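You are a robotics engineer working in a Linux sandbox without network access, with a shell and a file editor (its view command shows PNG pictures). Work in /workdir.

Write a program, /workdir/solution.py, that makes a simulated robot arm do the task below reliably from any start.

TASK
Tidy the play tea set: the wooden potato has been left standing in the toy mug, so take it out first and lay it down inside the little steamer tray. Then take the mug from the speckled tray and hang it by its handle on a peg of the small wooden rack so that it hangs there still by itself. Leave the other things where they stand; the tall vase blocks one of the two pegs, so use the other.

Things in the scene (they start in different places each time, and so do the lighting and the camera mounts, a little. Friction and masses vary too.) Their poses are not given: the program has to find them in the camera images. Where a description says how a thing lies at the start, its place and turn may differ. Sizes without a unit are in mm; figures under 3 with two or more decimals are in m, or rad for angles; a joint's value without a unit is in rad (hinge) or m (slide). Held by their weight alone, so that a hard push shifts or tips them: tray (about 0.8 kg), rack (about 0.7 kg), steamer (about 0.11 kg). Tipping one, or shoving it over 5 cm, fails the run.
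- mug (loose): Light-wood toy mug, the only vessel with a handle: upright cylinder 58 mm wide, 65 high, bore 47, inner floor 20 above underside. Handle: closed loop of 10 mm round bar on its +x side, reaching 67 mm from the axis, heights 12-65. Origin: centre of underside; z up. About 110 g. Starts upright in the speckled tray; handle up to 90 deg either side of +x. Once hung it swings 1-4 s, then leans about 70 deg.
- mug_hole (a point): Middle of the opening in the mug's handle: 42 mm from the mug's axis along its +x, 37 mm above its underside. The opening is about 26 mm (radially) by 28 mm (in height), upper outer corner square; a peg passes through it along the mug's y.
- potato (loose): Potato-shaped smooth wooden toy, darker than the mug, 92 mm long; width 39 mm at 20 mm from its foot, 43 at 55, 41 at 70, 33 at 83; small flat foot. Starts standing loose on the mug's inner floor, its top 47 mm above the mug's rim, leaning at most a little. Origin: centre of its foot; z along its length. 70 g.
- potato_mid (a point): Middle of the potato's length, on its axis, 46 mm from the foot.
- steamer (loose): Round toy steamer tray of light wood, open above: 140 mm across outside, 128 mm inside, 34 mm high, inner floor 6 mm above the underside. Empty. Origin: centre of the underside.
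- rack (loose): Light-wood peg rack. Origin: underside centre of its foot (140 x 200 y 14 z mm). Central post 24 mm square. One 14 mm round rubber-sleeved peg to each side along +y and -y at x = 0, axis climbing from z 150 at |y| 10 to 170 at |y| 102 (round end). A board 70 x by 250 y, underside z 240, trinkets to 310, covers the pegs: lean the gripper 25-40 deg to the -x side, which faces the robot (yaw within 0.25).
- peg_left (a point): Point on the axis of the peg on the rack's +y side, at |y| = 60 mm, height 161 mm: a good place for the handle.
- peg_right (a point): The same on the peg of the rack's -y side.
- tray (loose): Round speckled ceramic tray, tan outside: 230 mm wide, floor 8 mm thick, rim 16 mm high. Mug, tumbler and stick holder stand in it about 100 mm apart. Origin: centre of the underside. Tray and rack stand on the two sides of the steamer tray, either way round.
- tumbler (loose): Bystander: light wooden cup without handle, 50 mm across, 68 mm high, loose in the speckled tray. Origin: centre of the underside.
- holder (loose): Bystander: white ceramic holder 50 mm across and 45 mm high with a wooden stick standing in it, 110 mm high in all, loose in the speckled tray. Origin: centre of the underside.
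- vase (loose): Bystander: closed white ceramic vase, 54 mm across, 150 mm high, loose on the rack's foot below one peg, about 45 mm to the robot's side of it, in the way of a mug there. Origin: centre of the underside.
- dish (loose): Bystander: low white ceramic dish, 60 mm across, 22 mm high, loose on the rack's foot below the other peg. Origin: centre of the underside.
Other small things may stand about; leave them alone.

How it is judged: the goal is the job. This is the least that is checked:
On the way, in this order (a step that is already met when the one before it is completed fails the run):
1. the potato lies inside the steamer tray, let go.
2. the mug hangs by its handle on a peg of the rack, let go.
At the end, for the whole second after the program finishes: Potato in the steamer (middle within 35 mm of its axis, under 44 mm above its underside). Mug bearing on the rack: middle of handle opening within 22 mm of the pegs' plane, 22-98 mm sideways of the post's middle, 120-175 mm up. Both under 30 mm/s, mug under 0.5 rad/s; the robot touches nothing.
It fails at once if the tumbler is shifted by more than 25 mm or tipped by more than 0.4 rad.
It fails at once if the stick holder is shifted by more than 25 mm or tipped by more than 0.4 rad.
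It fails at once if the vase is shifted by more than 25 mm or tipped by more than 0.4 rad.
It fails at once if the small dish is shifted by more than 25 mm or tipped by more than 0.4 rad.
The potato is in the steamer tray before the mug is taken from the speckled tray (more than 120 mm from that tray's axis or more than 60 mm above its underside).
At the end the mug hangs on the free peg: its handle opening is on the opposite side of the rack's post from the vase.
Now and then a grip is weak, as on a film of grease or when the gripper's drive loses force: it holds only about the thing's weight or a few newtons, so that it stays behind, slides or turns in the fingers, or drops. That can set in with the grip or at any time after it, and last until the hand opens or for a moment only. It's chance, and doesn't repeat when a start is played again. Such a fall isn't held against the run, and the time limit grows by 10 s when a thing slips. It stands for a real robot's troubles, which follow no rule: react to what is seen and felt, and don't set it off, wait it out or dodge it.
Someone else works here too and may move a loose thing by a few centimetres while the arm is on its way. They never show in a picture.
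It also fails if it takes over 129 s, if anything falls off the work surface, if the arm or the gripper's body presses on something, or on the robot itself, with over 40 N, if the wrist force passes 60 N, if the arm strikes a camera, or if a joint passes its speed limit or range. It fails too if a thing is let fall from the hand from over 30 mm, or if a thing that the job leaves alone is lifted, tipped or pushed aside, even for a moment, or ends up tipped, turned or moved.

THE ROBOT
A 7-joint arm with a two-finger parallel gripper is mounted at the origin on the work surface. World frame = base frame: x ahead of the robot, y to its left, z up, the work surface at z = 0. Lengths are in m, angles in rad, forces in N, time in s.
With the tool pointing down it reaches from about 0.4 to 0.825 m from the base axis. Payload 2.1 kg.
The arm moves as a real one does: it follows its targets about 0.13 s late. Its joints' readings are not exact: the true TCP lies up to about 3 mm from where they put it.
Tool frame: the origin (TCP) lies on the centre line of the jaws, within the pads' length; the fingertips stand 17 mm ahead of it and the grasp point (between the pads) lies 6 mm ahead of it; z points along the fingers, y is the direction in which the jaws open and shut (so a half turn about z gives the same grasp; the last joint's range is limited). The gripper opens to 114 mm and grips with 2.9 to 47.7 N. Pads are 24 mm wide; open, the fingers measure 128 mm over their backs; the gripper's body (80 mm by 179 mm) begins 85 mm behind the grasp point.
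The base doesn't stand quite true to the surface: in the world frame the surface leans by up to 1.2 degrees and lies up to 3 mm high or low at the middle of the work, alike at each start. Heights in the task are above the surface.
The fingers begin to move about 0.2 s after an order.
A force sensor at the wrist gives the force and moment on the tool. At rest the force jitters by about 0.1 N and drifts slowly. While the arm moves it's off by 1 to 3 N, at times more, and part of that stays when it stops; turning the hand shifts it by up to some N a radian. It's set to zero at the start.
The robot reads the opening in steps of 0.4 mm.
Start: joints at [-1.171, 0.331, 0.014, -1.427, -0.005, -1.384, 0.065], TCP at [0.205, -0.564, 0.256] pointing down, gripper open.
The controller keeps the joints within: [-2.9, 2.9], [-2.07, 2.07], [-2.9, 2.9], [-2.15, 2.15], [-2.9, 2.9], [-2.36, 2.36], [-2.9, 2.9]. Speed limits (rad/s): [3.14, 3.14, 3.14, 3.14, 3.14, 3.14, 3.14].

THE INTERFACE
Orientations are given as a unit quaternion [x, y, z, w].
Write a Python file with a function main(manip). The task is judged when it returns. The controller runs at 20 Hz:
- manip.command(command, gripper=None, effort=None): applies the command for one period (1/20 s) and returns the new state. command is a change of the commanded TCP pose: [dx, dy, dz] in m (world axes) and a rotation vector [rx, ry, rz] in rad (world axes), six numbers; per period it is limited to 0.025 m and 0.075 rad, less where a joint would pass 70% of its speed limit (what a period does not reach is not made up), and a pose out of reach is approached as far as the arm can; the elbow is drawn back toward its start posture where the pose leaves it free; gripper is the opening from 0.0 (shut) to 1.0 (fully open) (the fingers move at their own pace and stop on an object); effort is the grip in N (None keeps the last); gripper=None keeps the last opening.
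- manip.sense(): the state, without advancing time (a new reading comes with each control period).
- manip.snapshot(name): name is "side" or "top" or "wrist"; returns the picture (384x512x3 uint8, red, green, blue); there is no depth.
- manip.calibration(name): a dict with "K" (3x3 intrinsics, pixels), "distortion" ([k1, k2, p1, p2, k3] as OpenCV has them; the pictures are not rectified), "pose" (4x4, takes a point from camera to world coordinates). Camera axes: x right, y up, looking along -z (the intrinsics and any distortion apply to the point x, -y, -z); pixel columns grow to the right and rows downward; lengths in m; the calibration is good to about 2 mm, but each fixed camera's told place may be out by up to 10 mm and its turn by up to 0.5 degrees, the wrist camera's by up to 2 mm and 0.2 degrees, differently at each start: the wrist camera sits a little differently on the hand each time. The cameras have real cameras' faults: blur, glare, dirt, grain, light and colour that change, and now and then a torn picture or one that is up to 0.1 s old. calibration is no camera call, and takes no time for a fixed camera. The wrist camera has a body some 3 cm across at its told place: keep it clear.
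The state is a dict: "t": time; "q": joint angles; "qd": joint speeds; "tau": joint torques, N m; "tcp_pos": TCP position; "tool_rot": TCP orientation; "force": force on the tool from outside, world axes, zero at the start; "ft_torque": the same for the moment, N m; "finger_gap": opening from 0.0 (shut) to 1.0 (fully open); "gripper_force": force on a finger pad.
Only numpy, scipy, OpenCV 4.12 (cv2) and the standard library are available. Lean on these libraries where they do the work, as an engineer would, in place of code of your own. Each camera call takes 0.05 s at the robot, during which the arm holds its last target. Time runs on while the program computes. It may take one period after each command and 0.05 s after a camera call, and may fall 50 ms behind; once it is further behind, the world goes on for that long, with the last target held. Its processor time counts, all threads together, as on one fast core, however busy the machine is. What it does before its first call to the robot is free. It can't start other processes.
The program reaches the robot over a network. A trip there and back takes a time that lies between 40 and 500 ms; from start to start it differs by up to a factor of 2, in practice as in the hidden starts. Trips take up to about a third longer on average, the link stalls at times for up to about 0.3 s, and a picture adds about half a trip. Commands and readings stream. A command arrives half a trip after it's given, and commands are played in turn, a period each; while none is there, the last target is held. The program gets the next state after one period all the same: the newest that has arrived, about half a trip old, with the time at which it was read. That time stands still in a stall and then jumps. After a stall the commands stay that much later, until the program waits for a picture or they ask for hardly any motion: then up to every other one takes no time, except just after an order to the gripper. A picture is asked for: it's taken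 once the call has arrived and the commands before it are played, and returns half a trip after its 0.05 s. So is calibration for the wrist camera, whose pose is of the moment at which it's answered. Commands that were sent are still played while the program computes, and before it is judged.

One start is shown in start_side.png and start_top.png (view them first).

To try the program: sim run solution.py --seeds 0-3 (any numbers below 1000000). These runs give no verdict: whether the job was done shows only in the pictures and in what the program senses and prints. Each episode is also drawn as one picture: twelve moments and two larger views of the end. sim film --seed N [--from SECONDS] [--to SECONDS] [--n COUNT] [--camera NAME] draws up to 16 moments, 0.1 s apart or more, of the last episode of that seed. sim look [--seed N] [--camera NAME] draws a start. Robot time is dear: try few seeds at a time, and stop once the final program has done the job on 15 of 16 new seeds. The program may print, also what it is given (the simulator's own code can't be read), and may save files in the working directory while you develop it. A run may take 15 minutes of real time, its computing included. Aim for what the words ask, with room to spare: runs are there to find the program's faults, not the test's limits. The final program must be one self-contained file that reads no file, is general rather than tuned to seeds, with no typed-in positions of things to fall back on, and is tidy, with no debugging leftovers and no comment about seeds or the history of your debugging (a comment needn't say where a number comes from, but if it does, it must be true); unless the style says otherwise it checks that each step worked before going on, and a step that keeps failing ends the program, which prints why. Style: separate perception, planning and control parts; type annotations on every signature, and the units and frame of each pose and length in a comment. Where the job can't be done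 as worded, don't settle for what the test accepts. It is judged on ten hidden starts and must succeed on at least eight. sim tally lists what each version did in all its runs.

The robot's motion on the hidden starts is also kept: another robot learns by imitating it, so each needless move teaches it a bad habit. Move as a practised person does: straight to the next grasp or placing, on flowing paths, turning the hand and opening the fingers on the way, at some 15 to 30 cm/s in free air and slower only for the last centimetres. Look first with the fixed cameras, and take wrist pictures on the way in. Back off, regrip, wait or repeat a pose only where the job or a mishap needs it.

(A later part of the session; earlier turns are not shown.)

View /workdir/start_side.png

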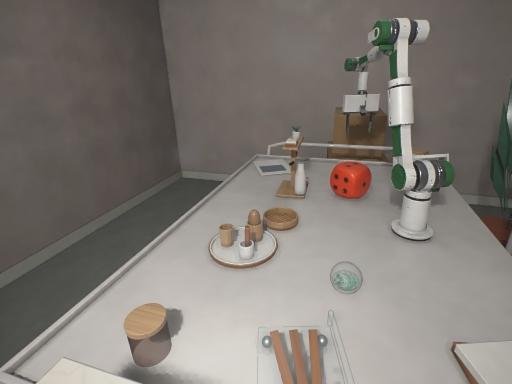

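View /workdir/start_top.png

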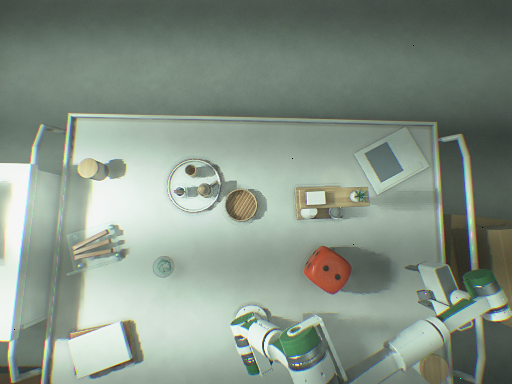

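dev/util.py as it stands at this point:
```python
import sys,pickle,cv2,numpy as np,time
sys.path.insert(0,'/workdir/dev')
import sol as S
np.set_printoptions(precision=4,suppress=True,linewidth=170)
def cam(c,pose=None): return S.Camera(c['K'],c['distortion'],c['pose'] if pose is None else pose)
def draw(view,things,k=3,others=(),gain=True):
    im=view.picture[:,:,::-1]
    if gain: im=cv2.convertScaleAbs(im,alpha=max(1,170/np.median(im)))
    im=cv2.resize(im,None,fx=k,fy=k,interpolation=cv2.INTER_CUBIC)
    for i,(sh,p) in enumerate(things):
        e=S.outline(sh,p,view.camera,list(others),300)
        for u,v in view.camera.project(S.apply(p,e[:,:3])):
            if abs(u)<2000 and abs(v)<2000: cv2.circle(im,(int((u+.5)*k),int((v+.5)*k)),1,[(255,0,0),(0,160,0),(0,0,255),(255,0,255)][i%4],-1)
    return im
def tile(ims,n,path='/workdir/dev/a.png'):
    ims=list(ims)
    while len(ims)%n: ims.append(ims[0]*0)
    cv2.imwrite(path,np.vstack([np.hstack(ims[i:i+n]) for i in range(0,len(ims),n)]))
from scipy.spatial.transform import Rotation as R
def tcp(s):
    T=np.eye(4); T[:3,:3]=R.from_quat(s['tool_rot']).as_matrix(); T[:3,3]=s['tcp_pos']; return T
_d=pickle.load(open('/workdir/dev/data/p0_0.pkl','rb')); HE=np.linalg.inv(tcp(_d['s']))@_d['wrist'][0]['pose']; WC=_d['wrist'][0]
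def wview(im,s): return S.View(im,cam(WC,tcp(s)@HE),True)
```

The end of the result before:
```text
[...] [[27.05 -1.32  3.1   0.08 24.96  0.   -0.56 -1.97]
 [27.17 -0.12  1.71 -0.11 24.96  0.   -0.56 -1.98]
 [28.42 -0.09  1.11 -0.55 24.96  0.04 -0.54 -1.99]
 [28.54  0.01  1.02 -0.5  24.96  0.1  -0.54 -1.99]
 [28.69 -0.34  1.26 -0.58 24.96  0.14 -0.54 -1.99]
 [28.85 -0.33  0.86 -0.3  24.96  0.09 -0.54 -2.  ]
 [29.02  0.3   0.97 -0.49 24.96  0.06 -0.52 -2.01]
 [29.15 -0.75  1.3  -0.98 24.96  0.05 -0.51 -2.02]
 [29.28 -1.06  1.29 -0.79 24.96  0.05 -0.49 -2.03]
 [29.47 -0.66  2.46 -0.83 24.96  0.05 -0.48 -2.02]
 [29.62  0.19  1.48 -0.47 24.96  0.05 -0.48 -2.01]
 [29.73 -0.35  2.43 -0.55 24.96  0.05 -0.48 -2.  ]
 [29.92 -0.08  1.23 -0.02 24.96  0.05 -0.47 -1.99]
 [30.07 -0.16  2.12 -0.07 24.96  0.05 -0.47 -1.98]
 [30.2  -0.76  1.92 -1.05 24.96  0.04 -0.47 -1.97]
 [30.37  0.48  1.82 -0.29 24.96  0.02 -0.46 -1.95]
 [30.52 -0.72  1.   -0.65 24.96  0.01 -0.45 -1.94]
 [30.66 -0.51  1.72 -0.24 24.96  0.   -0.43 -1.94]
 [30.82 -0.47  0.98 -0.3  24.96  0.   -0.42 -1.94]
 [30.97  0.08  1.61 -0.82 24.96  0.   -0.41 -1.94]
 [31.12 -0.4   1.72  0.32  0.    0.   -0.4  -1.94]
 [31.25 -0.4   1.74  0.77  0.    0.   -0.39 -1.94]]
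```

```bash
cd /workdir; sim film --seed 0 --from 0 --to 38 --n 2 --camera top; sim film --seed 1 --from 0 --to 37.5 --n 2 --camera top;  sim film --seed 0 --from 28.2 --to 31.2 --n 16 --camera wrist; cat > dev/t7.py <<'E'
from util import *
for tag in sys.argv[1:]:
    L=pickle.load(open(f'/workdir/dev/data/r_{tag}.pkl','rb')); ST=L['states']
    c=[c for c in L['calls'] if c[0]=='find_rack'][0]
    for i in (c[2],len(L['pics'])-1):
        _,im,s=L['pics'][i]; v=wview(im,s); o=[(S.fingers(.08),tcp(s))]
        f=S.best_fit(v,S.RACK,S.search(v,S.RACK,S.turns_of(c[3],(-.04,0,.04)),S.grid(.015,.015,.002),3,o,keep=3),(.01,.01,.003,.002,.002,.05),o)
        print(i,f.pose[:3,3],S.heading(f.pose),f.score,S.apply(f.pose,S.peg_point(1,.08)))
    cum=np.cumsum([x[1][:3] for x in ST],0)
    t0=L['pics'][1][2]['t']
    print(np.array([np.r_[x[0]['t'],x[0]['tcp_pos']*1000,cc*1000,x[0]['q'][2],x[0]['qd'][2]] for x,cc in zip(ST,cum) if t0-.9<x[0]['t']<t0+1.6]).round(2))
    print([(p[2]['t'],p[2]['tcp_pos']) for p in L['pics'][1:4]])
E
python3 dev/t7.py 66885 43044
```

```text
picture: /workdir/pics/part_0_0.png
picture: /workdir/pics/part_1_1.png
picture: /workdir/pics/part_2_0.png
7 [0.5829 0.3082 0.0011] -0.27771044909652115 0.5198117545068766 [0.6063 0.3825 0.1674]
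13 [ 0.5862  0.3065 -0.0024] -0.27351917563604516 0.48025665632663195 [0.6091 0.3811 0.1638]
[[   3.9   577.47 -189.32  174.11  443.16  443.31  -97.63    0.15   -0.02]
 [   3.95  587.06 -179.87  172.1   443.65  443.8   -97.74    0.15   -0.03]
 [   3.95  587.06 -179.87  172.1   443.67  443.83  -97.75    0.15   -0.03]
 [   4.    596.66 -170.66  170.18  443.67  443.83  -97.75    0.15   -0.03]
 [   4.05  606.17 -161.36  168.18  443.67  443.83  -97.75    0.15   -0.03]
 [   4.17  626.1  -140.96  163.13  443.67  443.83  -97.75    0.15   -0.04]
 [   4.17  626.1  -140.96  163.13  443.67  443.83  -97.75    0.15   -0.04]
 [   4.86  648.53 -120.21  158.14  443.67  443.83  -97.75    0.09   -0.01]
 [   4.91  648.54 -120.23  158.05  443.67  443.83  -97.75    0.09   -0.  ]
 [   4.96  648.59 -120.22  157.94  443.67  443.83  -97.75    0.09   -0.  ]
 [   5.01  648.61 -120.21  157.9   443.67  443.83  -97.75    0.09   -0.  ]
 [   5.81  648.72 -120.06  157.81  443.53  443.67  -98.      0.07   -0.  ]
 [   5.86  648.72 -120.06  157.8   443.1   443.2   -98.77    0.07    0.  ]
 [   5.88  648.72 -120.04  157.79  442.23  442.26 -100.31    0.07   -0.  ]
 [   5.92  648.73 -120.03  157.8   440.92  440.86 -102.62    0.07    0.  ]
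 [   5.97  648.72 -120.04  157.81  439.19  438.99 -105.69    0.07   -0.  ]
 [   6.08  648.72 -120.04  157.78  437.01  436.64 -109.54    0.07    0.  ]
 [   6.12  648.73 -120.04  157.8   434.41  433.83 -114.16    0.07   -0.  ]
 [   6.17  648.71 -120.09  157.76  431.59  430.79 -119.13    0.07   -0.04]
 [   6.2   648.72 -120.21  157.71  428.8   427.76 -124.03    0.07   -0.06]
 [   6.25  648.88 -120.41  157.46  426.27  424.98 -128.45    0.07   -0.07]
 [   6.32  649.03 -121.38  156.53  423.99  422.46 -132.38    0.06   -0.09]]
[(4.7583, array([ 0.6485, -0.12  ,  0.1584])), (5.625, array([ 0.6487, -0.12  ,  0.1578])), (11.9583, array([0.5379, 0.0122, 0.0923]))]
7 [ 0.6179 -0.268  -0.0101] 0.23278498983812101 0.38728919015648205 [ 0.6005 -0.1925  0.1564]
13 [ 0.617  -0.2712 -0.0084] 0.231286326838532 0.5125823077243346 [ 0.6001 -0.1956  0.158 ]
[[  4.74 560.17 146.25 184.94 375.61 800.32 -92.26   0.56  -0.03]
 [  4.79 563.2  158.67 181.89 376.08 802.51 -92.78   0.56  -0.06]
 [  4.85 566.46 174.05 178.28 376.26 803.35 -92.99   0.55  -0.08]
 [  4.9  568.96 187.31 175.27 376.29 803.47 -93.02   0.55  -0.11]
 [  4.93 570.39 196.1  173.32 376.29 803.47 -93.02   0.55  -0.1 ]
 [  4.98 572.25 208.66 170.54 376.29 803.47 -93.02   0.54  -0.09]
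 [  5.04 573.98 221.21 167.85 376.29 803.47 -93.02   0.54  -0.12]
 [  5.09 575.14 229.8  165.92 376.29 803.47 -93.02   0.53  -0.18]
 [  5.65 581.65 237.92 162.83 376.29 803.47 -93.02   0.43  -0.  ]
 [  5.72 580.91 240.36 162.6  376.29 803.47 -93.02   0.43   0.04]
 [  5.77 580.61 241.54 162.5  376.29 803.47 -93.02   0.43   0.03]
 [  5.81 580.5  242.02 162.45 376.29 803.47 -93.02   0.43   0.01]
 [  6.32 580.68 241.57 162.39 376.29 803.47 -93.02   0.39   0.05]
 [  6.38 580.15 243.24 162.33 376.29 803.47 -93.02   0.39   0.05]
 [  6.42 579.99 243.92 162.29 376.29 803.47 -93.02   0.39  -0.01]
 [  6.48 580.33 242.91 162.38 376.29 803.47 -93.02   0.39  -0.04]
 [  7.18 580.69 241.75 162.37 376.51 803.35 -93.23   0.35  -0.03]]
[(5.6, array([0.5821, 0.2364, 0.163 ])), (6.275, array([0.5813, 0.2396, 0.1626])), (6.9917, array([0.581 , 0.2406, 0.1624]))]
```

View /workdir/pics/part_2_0.png

```bash
cd /workdir; python3 - <<'E'
import cv2,numpy as np
o=[]
for f in ('pics/part_0_0.png','pics/part_1_1.png'):
    im=cv2.imread(f); print(im.shape); w=im.shape[1]//2 if im.shape[1]<1300 else im.shape[1]//4
    a,b=im[:,:w],im[:,w:2*w]; k=w/512
    cr=lambda x:cv2.resize(x[int(135*k):int(240*k),int(120*k):int(380*k)],(1040,420),interpolation=cv2.INTER_CUBIC)
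    o+=[cr(a),cv2.convertScaleAbs(cv2.absdiff(cr(a),cr(b)),alpha=4)]
cv2.imwrite('dev/a.png',np.vstack(o))
E
```

View /workdir/dev/a.png

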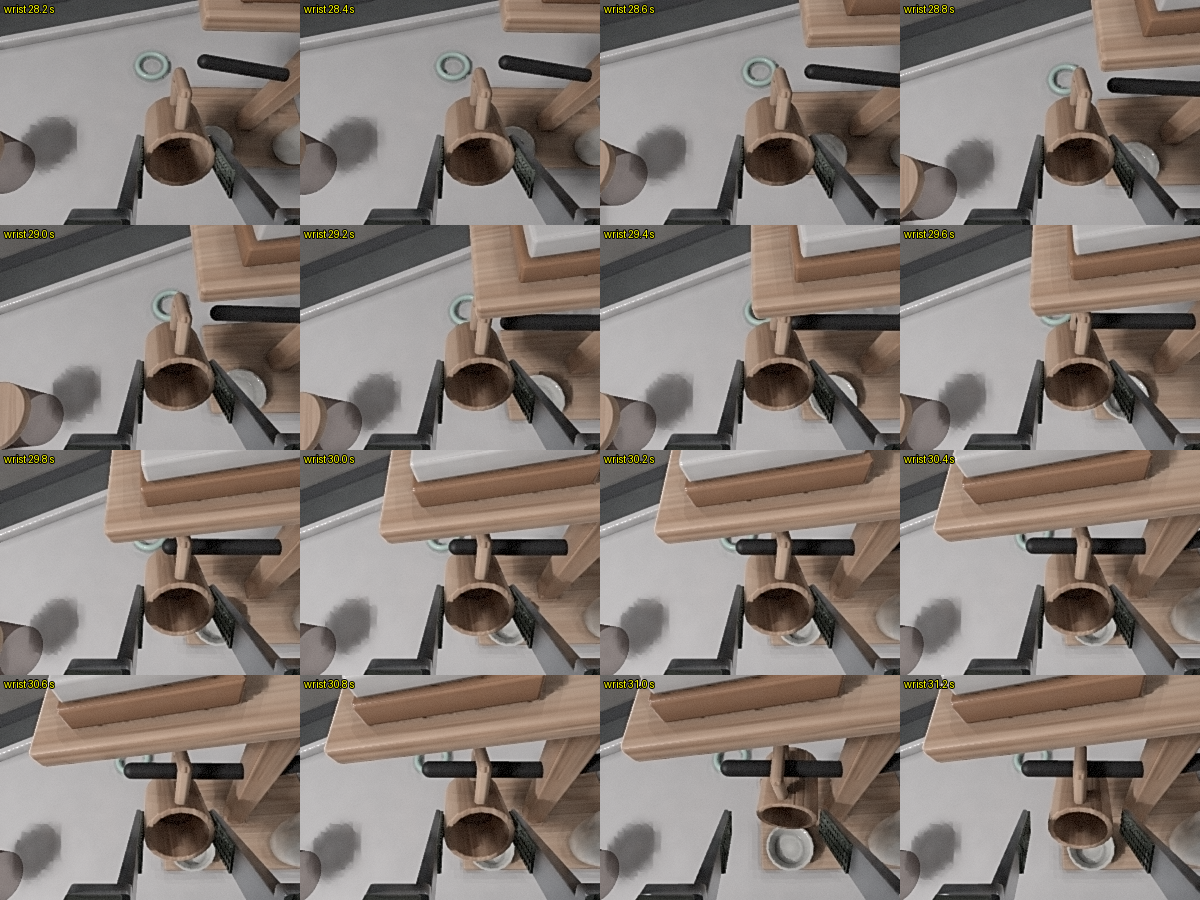

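```text
(450, 1200, 3)
(450, 1200, 3)
```

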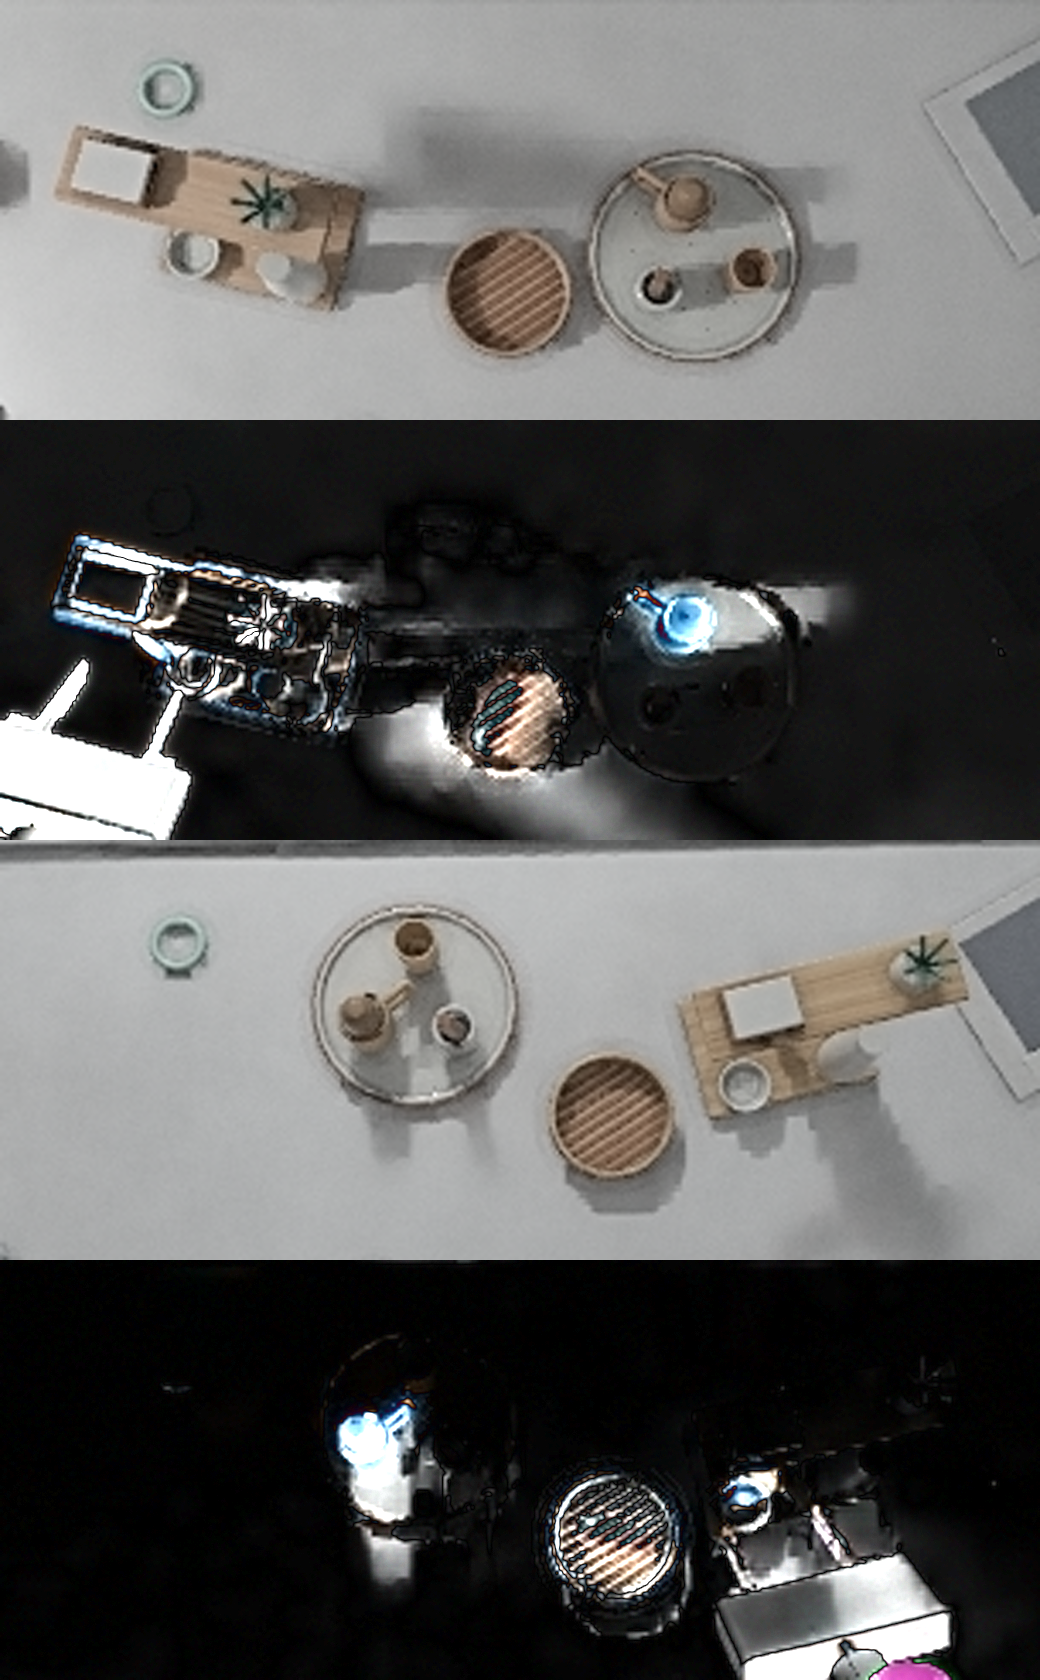

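```bash
cd /workdir; sim film --seed 0 --from 24.2 --to 26.3 --n 12 --camera wrist;  sim film --seed 0 --from 10 --to 26.5 --n 16 --camera top; cat > dev/t8.py <<'E'
from util import *
L=pickle.load(open(f'/workdir/dev/data/r_66885.pkl','rb')); ST=L['states']; sc=S.Scene(**L['scene'])
H=np.array([tcp(x[0]) for x in ST]); t=np.array([x[0]['t'] for x in ST])
sc.rack=S.standing(.5805,.304,0,-.24)
th=[(S.RACK+S.TRINKETS,sc.rack),*S.ornaments(sc.rack,1)]
held=np.array([c for c in L['calls'] if c[0]=='find_in_hand'][1][3])
g=S.clearances(H,S.HAND_POINTS,th); g2=S.clearances(H,S.apply(held,S.body_points(S.MUG)),th)
for i in range(len(t)):
    if g[i]<.035 and t[i]<27 and i%3==0 or 24<t[i]<26.2: print(round(t[i],2),S.row_of(H[i]).round(3),round(g[i],3),round(g2[i],3),ST[i][0]['force'].round(1),ST[i][0]['q'].round(2))
E
python3 dev/t8.py
```

View /workdir/pics/part_3_0.png

```text
picture: /workdir/pics/part_3_0.png
picture: /workdir/pics/part_4_0.png
24.04 [ 0.496 -0.051  0.283  0.726 -0.002 -0.023] 0.1 0.1 [-4.9 -0.8 -1.2] [-0.04  0.1   0.   -1.65  0.01 -1.38 -0.77]
24.06 [ 0.494 -0.048  0.285  0.719 -0.001 -0.028] 0.1 0.1 [-4.5 -1.  -2.5] [-0.04  0.09  0.   -1.65  0.02 -1.38 -0.76]
24.06 [ 0.494 -0.048  0.285  0.719 -0.001 -0.028] 0.1 0.1 [-4.5 -1.  -2.5] [-0.04  0.09  0.   -1.65  0.02 -1.38 -0.76]
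24.06 [ 0.494 -0.048  0.285  0.719 -0.001 -0.028] 0.1 0.1 [-4.5 -1.  -2.5] [-0.04  0.09  0.   -1.65  0.02 -1.38 -0.76]
24.06 [ 0.494 -0.048  0.285  0.719 -0.001 -0.028] 0.1 0.1 [-4.5 -1.  -2.5] [-0.04  0.09  0.   -1.65  0.02 -1.38 -0.76]
24.26 [ 0.478 -0.01   0.301  0.621 -0.003 -0.092] 0.1 0.1 [-0.6 -2.5 -0.8] [ 0.01  0.01  0.01 -1.7   0.05 -1.35 -0.61]
24.31 [ 0.476  0.002  0.302  0.59  -0.004 -0.11 ] 0.1 0.1 [-1.1 -4.1 -0.9] [ 0.03 -0.01  0.02 -1.72  0.06 -1.33 -0.56]
24.36 [ 0.475  0.015  0.302  0.56  -0.002 -0.129] 0.1 0.1 [-4.5 -1.9 -0.6] [ 0.04 -0.02  0.02 -1.74  0.06 -1.31 -0.5 ]
24.41 [ 0.473  0.029  0.303  0.532 -0.002 -0.148] 0.1 0.1 [-2.6 -2.2 -1.2] [ 0.06 -0.04  0.04 -1.75  0.06 -1.29 -0.45]
24.46 [ 0.472  0.043  0.303  0.508 -0.002 -0.166] 0.1 0.1 [-3.9 -2.8 -0.8] [ 0.08 -0.06  0.05 -1.77  0.06 -1.27 -0.4 ]
24.5 [ 0.471  0.055  0.303  0.486 -0.002 -0.182] 0.1 0.1 [-2.5 -3.9 -1.6] [ 0.1  -0.07  0.06 -1.78  0.06 -1.25 -0.35]
24.55 [ 0.469  0.069  0.303  0.46  -0.001 -0.201] 0.1 0.1 [-2.  -2.1 -0.3] [ 0.11 -0.08  0.07 -1.8   0.06 -1.23 -0.29]
24.65 [ 0.466  0.096  0.304  0.407 -0.002 -0.238] 0.1 0.061 [-3.4 -1.  -1.5] [ 0.15 -0.11  0.1  -1.83  0.05 -1.19 -0.17]
24.69 [ 0.465  0.107  0.304  0.384 -0.002 -0.254] 0.1 0.052 [-3.4 -0.5 -1.9] [ 0.16 -0.12  0.11 -1.84  0.04 -1.17 -0.12]
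24.74 [ 0.464  0.12   0.304  0.357 -0.002 -0.272] 0.1 0.042 [-4.1 -3.1 -1.5] [ 0.18 -0.13  0.13 -1.86  0.03 -1.14 -0.05]
24.79 [ 0.463  0.133  0.304  0.329 -0.002 -0.29 ] 0.1 0.031 [-4.4 -3.  -1.3] [ 0.19 -0.14  0.15 -1.87  0.02 -1.12  0.01]
24.82 [ 0.462  0.141  0.304  0.311 -0.002 -0.302] 0.1 0.024 [-2.9 -0.9 -4. ] [ 0.21 -0.15  0.16 -1.88  0.01 -1.11  0.06]
24.88 [ 0.461  0.154  0.305  0.284 -0.002 -0.319] 0.1 0.014 [-2.5 -0.2 -0.9] [ 0.22 -0.16  0.19 -1.89 -0.01 -1.09  0.13]
24.95 [ 0.459  0.173  0.305  0.245 -0.002 -0.345] 0.1 0.005 [-2.1 -0.7 -2.2] [ 0.24 -0.17  0.22 -1.91 -0.04 -1.06  0.23]
25.0 [ 0.457  0.186  0.305  0.223 -0.003 -0.362] 0.1 0.005 [-3.7 -2.5 -2.3] [ 0.26 -0.17  0.24 -1.92 -0.07 -1.04  0.3 ]
25.02 [ 0.456  0.192  0.305  0.211 -0.003 -0.37 ] 0.1 0.007 [-1.6 -2.  -3.3] [ 0.26 -0.18  0.26 -1.92 -0.08 -1.04  0.34]
25.08 [ 0.455  0.204  0.305  0.188 -0.003 -0.386] 0.1 0.011 [-0.9 -0.9 -2.1] [ 0.28 -0.18  0.28 -1.93 -0.11 -1.02  0.41]
25.16 [ 0.453  0.223  0.306  0.149 -0.003 -0.414] 0.1 0.016 [-2.3 -2.9 -1.4] [ 0.3  -0.18  0.32 -1.94 -0.15 -1.    0.53]
25.21 [ 0.453  0.234  0.306  0.126 -0.003 -0.431] 0.1 0.019 [-0.8 -3.  -0. ] [ 0.31 -0.18  0.34 -1.95 -0.19 -0.99  0.6 ]
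25.24 [ 0.453  0.241  0.306  0.11  -0.002 -0.442] 0.1 0.02 [-0.5 -3.9 -0.6] [ 0.32 -0.17  0.36 -1.95 -0.21 -0.99  0.65]
25.29 [ 0.453  0.252  0.304  0.088 -0.002 -0.457] 0.1 0.022 [-1.9 -1.4 -1.5] [ 0.33 -0.17  0.38 -1.96 -0.24 -0.98  0.72]
25.34 [ 0.455  0.262  0.301  0.067 -0.002 -0.472] 0.1 0.023 [-4.6 -1.9 -1.1] [ 0.34 -0.16  0.4  -1.96 -0.28 -0.97  0.79]
25.39 [ 0.457  0.273  0.297  0.047 -0.002 -0.486] 0.1 0.023 [-3.3 -0.8 -1.6] [ 0.35 -0.14  0.42 -1.96 -0.32 -0.96  0.87]
25.45 [ 0.46   0.285  0.291  0.024 -0.002 -0.502] 0.1 0.022 [-2.6 -0.9 -2.1] [ 0.36 -0.12  0.44 -1.97 -0.37 -0.95  0.95]
25.5 [ 0.464  0.294  0.285  0.005 -0.002 -0.515] 0.1 0.02 [-0.6 -1.2 -2.3] [ 0.37 -0.09  0.46 -1.97 -0.41 -0.94  1.02]
25.55 [ 0.469  0.304  0.278 -0.013 -0.002 -0.527] 0.089 0.018 [-0.6 -1.6 -3. ] [ 0.38 -0.07  0.47 -1.97 -0.46 -0.93  1.09]
25.6 [ 0.474  0.314  0.27  -0.031 -0.003 -0.539] 0.084 0.016 [-0.4 -2.5 -2.8] [ 0.4  -0.04  0.48 -1.97 -0.51 -0.93  1.16]
25.65 [ 0.478  0.322  0.26  -0.048 -0.005 -0.549] 0.08 0.014 [-2.2 -0.9 -2.6] [ 0.41 -0.01  0.49 -1.97 -0.56 -0.93  1.23]
25.7 [ 0.482  0.331  0.252 -0.066 -0.006 -0.56 ] 0.076 0.008 [-3.6 -1.9 -1.6] [ 0.43  0.02  0.5  -1.97 -0.61 -0.93  1.3 ]
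25.75 [ 0.487  0.341  0.244 -0.083 -0.006 -0.572] 0.073 0.004 [-3.1 -0.1  0.6] [ 0.45  0.05  0.5  -1.96 -0.65 -0.93  1.37]
25.78 [ 0.49   0.347  0.239 -0.099 -0.004 -0.58 ] 0.072 0.001 [-6.2 -0.6  0.9] [ 0.46  0.08  0.5  -1.95 -0.69 -0.94  1.42]
25.78 [ 0.49   0.347  0.239 -0.099 -0.004 -0.58 ] 0.072 0.001 [-6.2 -0.6  0.9] [ 0.46  0.08  0.5  -1.95 -0.69 -0.94  1.42]
25.78 [ 0.49   0.347  0.239 -0.099 -0.004 -0.58 ] 0.072 0.001 [-6.2 -0.6  0.9] [ 0.46  0.08  0.5  -1.95 -0.69 -0.94  1.42]
25.78 [ 0.49   0.347  0.239 -0.099 -0.004 -0.58 ] 0.072 0.001 [-6.2 -0.6  0.9] [ 0.46  0.08  0.5  -1.95 -0.69 -0.94  1.42]
26.01 [ 0.513  0.395  0.203 -0.167  0.002 -0.632] 0.07 0.002 [-3.2 -0.8 -1.7] [ 0.57  0.23  0.47 -1.89 -0.87 -0.97  1.67]
26.06 [ 0.518  0.404  0.195 -0.182  0.001 -0.645] 0.069 0.004 [-2.9 -1.5 -1.2] [ 0.59  0.27  0.46 -1.87 -0.9  -0.99  1.71]
26.1 [ 0.523  0.411  0.189 -0.195 -0.    -0.654] 0.065 0.007 [-0.8 -1.   0. ] [ 0.61  0.3   0.45 -1.85 -0.93 -1.    1.75]
```

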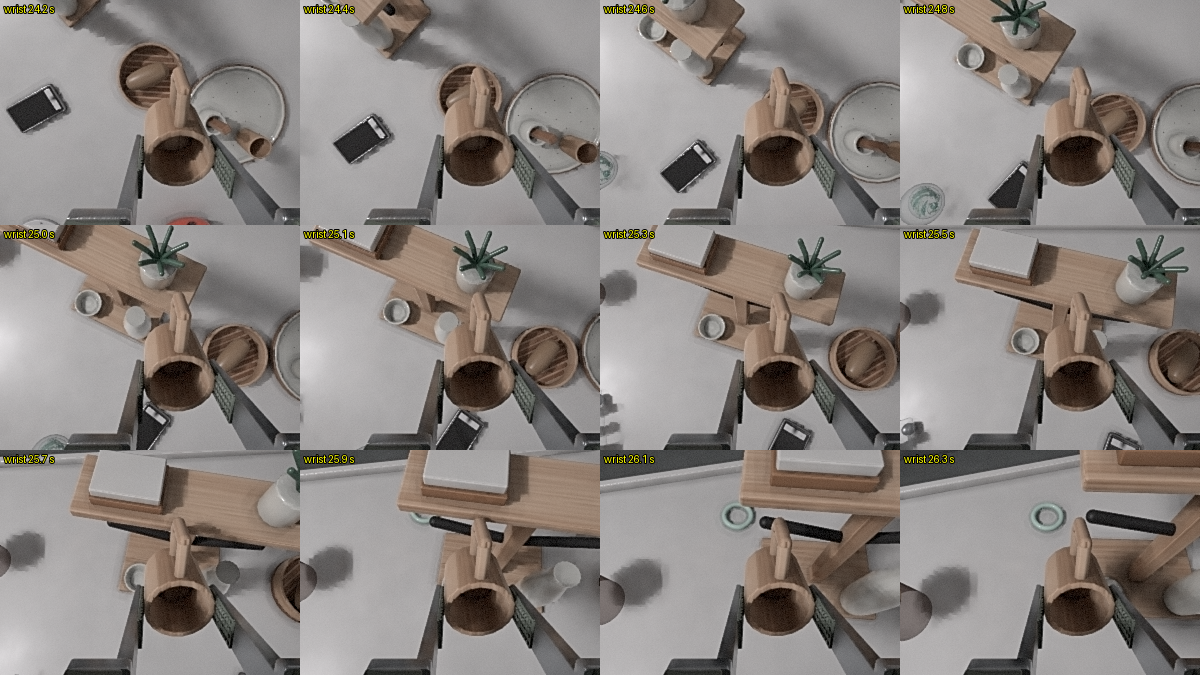

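```bash
cd /workdir; cat > dev/t9.py <<'E'
from util import *
im=np.full((350*len(sys.argv[1:]),1800,3),255,np.uint8)
for n,tag in enumerate(sys.argv[1:]):
    L=pickle.load(open(f'/workdir/dev/data/r_{tag}.pkl','rb')); ST=L['states']
    cum=np.cumsum([x[1][:3] for x in ST],0); P=np.array([x[0]['tcp_pos'] for x in ST]); t=np.array([x[0]['t'] for x in ST])
    cum+=L['pics'][-1][2]['tcp_pos']-cum[-1]
    e=[]
    for i,p in enumerate(P):
        a=cum[max(0,i-20):i+1]; a=np.array([np.interp(np.arange(0,len(a),.05),np.arange(len(a)),a[:,k]) for k in range(3)]).T; d=p-a; e.append(d[np.argmin(np.linalg.norm(d,axis=1))])
    e=np.array(e); x=np.arange(len(P))*1800/len(P); y0=350*n+130
    for k in (-5,0,5): cv2.line(im,(0,y0+k*10),(1800,y0+k*10),(200,200,200))
    for j,c in enumerate([(0,0,255),(0,150,0),(255,0,0)]): cv2.polylines(im,[np.c_[x,y0-e[:,j]*1e4].astype(np.int32)],False,c)
    cv2.polylines(im,[np.c_[x,y0+210-np.array([np.linalg.norm(s[1][:3]) for s in ST])*20*300].astype(np.int32)],False,(0,0,0))
    cv2.polylines(im,[np.c_[x,y0+150-np.array([s[0]['q'][2] for s in ST])*60].astype(np.int32)],False,(200,0,200))
    sc=S.Scene(**L['scene'])
    for i in (1,2,3,5,6):
        _,pic,s=L['pics'][i]; v=wview(pic,s); o=[(S.fingers(s['finger_gap']*.114),tcp(s))]
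        f=S.find_mug(v,sc,S.FULL_MUG_BODY if i<4 else S.MUG_BODY,.03,o)
        if f.score>.3: print(tag,i,f.pose[:3,3],f.score,s['tcp_pos'])
cv2.imwrite('dev/a.png',im)
E
python3 dev/t9.py 66885 43044
```

View /workdir/dev/a.png

```text
66885 1 [ 0.6087 -0.1642  0.0024] 0.60088177034978 [ 0.6485 -0.12    0.1584]
66885 2 [ 0.6093 -0.1634  0.0024] 0.5840600082905977 [ 0.6487 -0.12    0.1578]
66885 5 [ 0.6068 -0.1603  0.0024] 0.5216191731702848 [ 0.608  -0.1643  0.1403]
66885 6 [ 0.6049 -0.1654  0.0027] 0.5295107148866408 [ 0.6076 -0.1684  0.1402]
43044 1 [0.6396 0.1948 0.0069] 0.5212012871014093 [0.5821 0.2364 0.163 ]
43044 2 [0.6381 0.199  0.007 ] 0.5441996016292786 [0.5813 0.2396 0.1626]
43044 3 [0.638  0.2003 0.007 ] 0.5377623945131936 [0.581  0.2406 0.1624]
43044 6 [0.6456 0.1932 0.0068] 0.5452603149414063 [0.6362 0.2019 0.1459]
```

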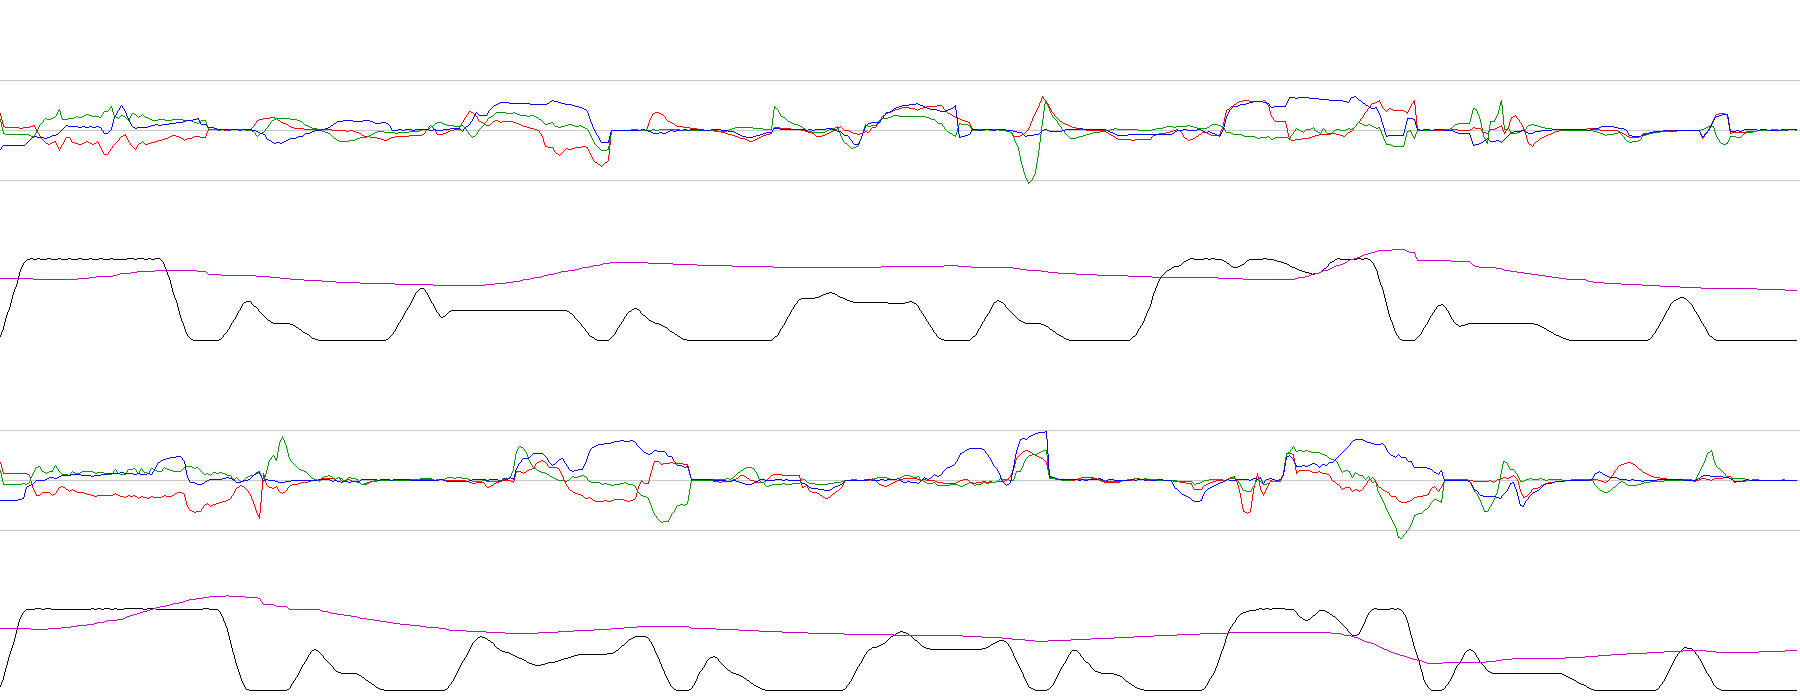

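```bash
cd /workdir; cat > dev/t10.py <<'E'
from util import *
for tag,a,b in (('43044',4.3,7.6),('66885',17.4,20.3)):
    L=pickle.load(open(f'/workdir/dev/data/r_{tag}.pkl','rb'))
    ev=sorted([(x[0]['t'],0,x[0]) for x in L['states']]+[(p[2]['t'],1,p[2]) for p in L['pics']],key=lambda e:e[:2])
    ev=[e for e in ev if a<e[0]<b]; q0=[e for e in ev if e[1]][0][2]['q']
    for k,(t,p,s) in enumerate(ev):
        if p or k%2==0: print(round(t,2),'PIC' if p else '   ',((s['q']-q0)*1000).round(1),(s['qd']*1000).round(0),s['tau'][[0,2,4]].round(1))
E
python3 dev/t10.py
```

```text
4.33     [-492.9 -344.4  125.2 -192.1  316.8  186.1 -403.9] [ 513.  366.  125.   87. -523. -198.  745.] [ 1.   0.6 -1.4]
4.45     [-431.7 -300.2  136.4 -180.3  256.   159.6 -315.8] [ 537.  394.   72.  116. -507. -240.  744.] [ 1.2  0.9 -1.4]
4.53     [-386.4 -266.3  140.8 -169.1  214.3  138.4 -256.1] [ 550.  419.   27.  154. -494. -263.  663.] [ 1.1  0.9 -1.4]
4.63     [-331.2 -223.2  140.5 -151.7  166.2  111.  -191.3] [ 556.  443.  -40.  194. -465. -284.  614.] [ 1.1  0.8 -1.4]
4.74     [-273.1 -174.1  135.8 -128.1  117.1   79.3 -129.5] [ 525.  466.  -35.  243. -439. -294.  537.] [ 1.4 -0.5 -1.4]
4.85     [-213.5 -123.3  129.   -99.5   71.7   47.4  -75.3] [ 562.  468.  -83.  284. -399. -290.  463.] [ 1.3 -0.5 -1.4]
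4.93     [-166.3  -85.6  120.5  -75.7   41.    24.8  -41.3] [ 541.  423.  -98.  276. -329. -247.  357.] [ 1.  -0.5 -1.4]
5.04     [-115.1  -45.3  110.   -47.5   11.5    2.7  -10.4] [ 425.  307. -122.  232. -209. -157.  214.] [ 0.6 -0.9 -1.4]
5.6 PIC [0. 0. 0. 0. 0. 0. 0.] [ 54.   8. -18.  14.   9.   7.  -8.] [ 1.2 -0.5 -0.8]
5.72     [ 4.7  0.6  1.5  0.7  0.6  0.7 -0.6] [ 10.   7.  38.   6. -16.   5.  -7.] [ 0.8 -0.4 -0.8]
5.81     [ 5.   0.9  3.9  1.   0.5  0.7 -0.7] [ 0. -1.  8. -2. -1. -2. -3.] [ 0.8 -0.7 -0.8]
6.28 PIC [ 37.5   2.3 -40.3   7.    9.9  11.2  -7.8] [59.  0. -0.  2.  5.  8. -6.] [ 0.9 -0.7 -0.8]
6.33     [ 38.6   2.3 -38.3   7.2  10.1  11.7  -8. ] [11.  0. 46.  4.  5.  7.  3.] [ 0.9 -0.9 -0.8]
6.42     [ 39.7   2.2 -35.6   7.4  10.5  12.2  -8.1] [ -3.   1. -15.   1.   1. -20.   6.] [ 0.3 -1.6 -0.9]
6.99 PIC [ 68.6   3.8 -76.8  12.8  19.3  21.7 -14.7] [30.  1. 29.  9. 11.  5. -4.] [ 1.1 -0.9 -0.8]
7.21     [ 70.7   3.9 -78.2  13.2  19.8  22.4 -15.1] [ -0.   5. -16.   2.   3.  -0.  -0.] [ 0.7 -0.8 -0.8]
7.35     [ 70.7   3.9 -79.4  13.2  19.9  22.5 -15.1] [-1. -2. -6.  0.  1. -0. -2.] [ 0.3 -1.  -0.8]
7.45     [ 70.7   3.9 -79.9  13.2  20.   22.4 -15.1] [ 1. -2. -6.  2.  1.  4. -1.] [ 0.3 -1.  -0.8]
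7.53     [ 73.    4.4 -83.7  14.   20.9  22.7 -15.4] [  68.   17. -101.   27.   30.   16.   -8.] [ 1.2 -1.  -0.8]
7.58     [ 78.3   6.4 -91.4  16.5  22.9  23.5 -15.6] [ 108.   53. -152.   63.   41.    9.   -1.] [ 1.  -1.1 -0.8]
17.43     [ 167.8   42.9   -6.1   73.2  -89.4 -240.6  776.9] [ -167.  -191.    13.  -182.   -57.   401. -1053.] [-1.6  0.7 -0.7]
17.52     [ 148.5   24.5   -3.8   54.7  -92.  -199.3  670.9] [ -222.  -179.    24.  -187.    -2.   429. -1085.] [-2.3  0.3 -0.8]
17.59     [ 132.5   13.3   -2.1   42.5  -91.7 -170.1  597.5] [ -258.  -155.    29.  -178.    34.   447. -1129.] [-2.2  0.5 -0.2]
17.67     [ 111.7    2.9    0.3   29.7  -86.4 -136.7  510.3] [ -292.  -120.    37.  -160.    99.   440. -1188.] [-2.   0.6 -0.2]
17.84     [ 56.2  -9.4   8.1   6.9 -61.1 -65.7 289.5] [ -299.   -25.    23.   -85.   164.   322. -1086.] [-1.4  0.9 -0.2]
17.92     [ 33.7  -9.9  10.9   2.2 -47.6 -43.4 212.8] [ -294.     6.    41.   -47.   190.   274. -1035.] [-1.3  0.9 -0.2]
18.57 PIC [0. 0. 0. 0. 0. 0. 0.] [  6.   8. -19.   0. -12.  37. -14.] [ 0.3 -1.8 -0.3]
18.74     [-0.   0.8 -3.7  0.5 -0.3  2.1 -0.1] [  2.   2. -11.   6.  -3.  -0.   0.] [ 0.6 -1.  -0.6]
18.81     [-0.   1.  -4.3  0.7 -0.5  2.1 -0.1] [-1. -0. -9.  6. -5.  3. -1.] [ 0.5 -1.  -0.6]
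19.45 PIC [ 10.5   2.6 -20.3   3.9   4.5   1.3  -5. ] [ 7.  1. -7.  3.  3. -1. -6.] [ 1.  -1.1 -0.1]
19.65     [ 10.9   2.6 -20.8   4.    4.8   1.2  -5.1] [-0.  1. -3.  1.  1.  1. -0.] [ 1.  -1.1 -0.1]
19.75     [ 10.9   2.6 -20.8   4.    4.8   1.2  -5.1] [-3.  1.  2. -3. -0. -1.  1.] [ 1.1 -1.1 -0.1]
19.84     [ 10.9   2.6 -20.7   4.    4.8   1.2  -5.2] [ 1.  3.  1. -2. -2.  0. -4.] [ 1.  -1.1 -0.1]
19.91     [ 10.9   2.6 -20.8   4.    4.9   1.2  -5.2] [-2. -3. -1.  3.  0.  1. -1.] [ 1.1 -1.1 -0.1]
20.02     [ 10.9   2.6 -20.8   4.    4.9   1.2  -5.1] [-2. -1.  2. -1.  2. -3. -1.] [ 1.1 -1.1 -0.1]
20.14     [ 14.3   3.5 -24.6   4.4   4.8   1.   -5.1] [ 61.  24. -66.   7.  -2.  -1.  -2.] [ 1.4 -0.9 -0.5]
20.26     [ 26.4   9.2 -34.2   4.7  -3.7   1.4   3. ] [ 149.   81. -102.    0. -146.   10.  131.] [ 1.4 -1.  -0.6]
```

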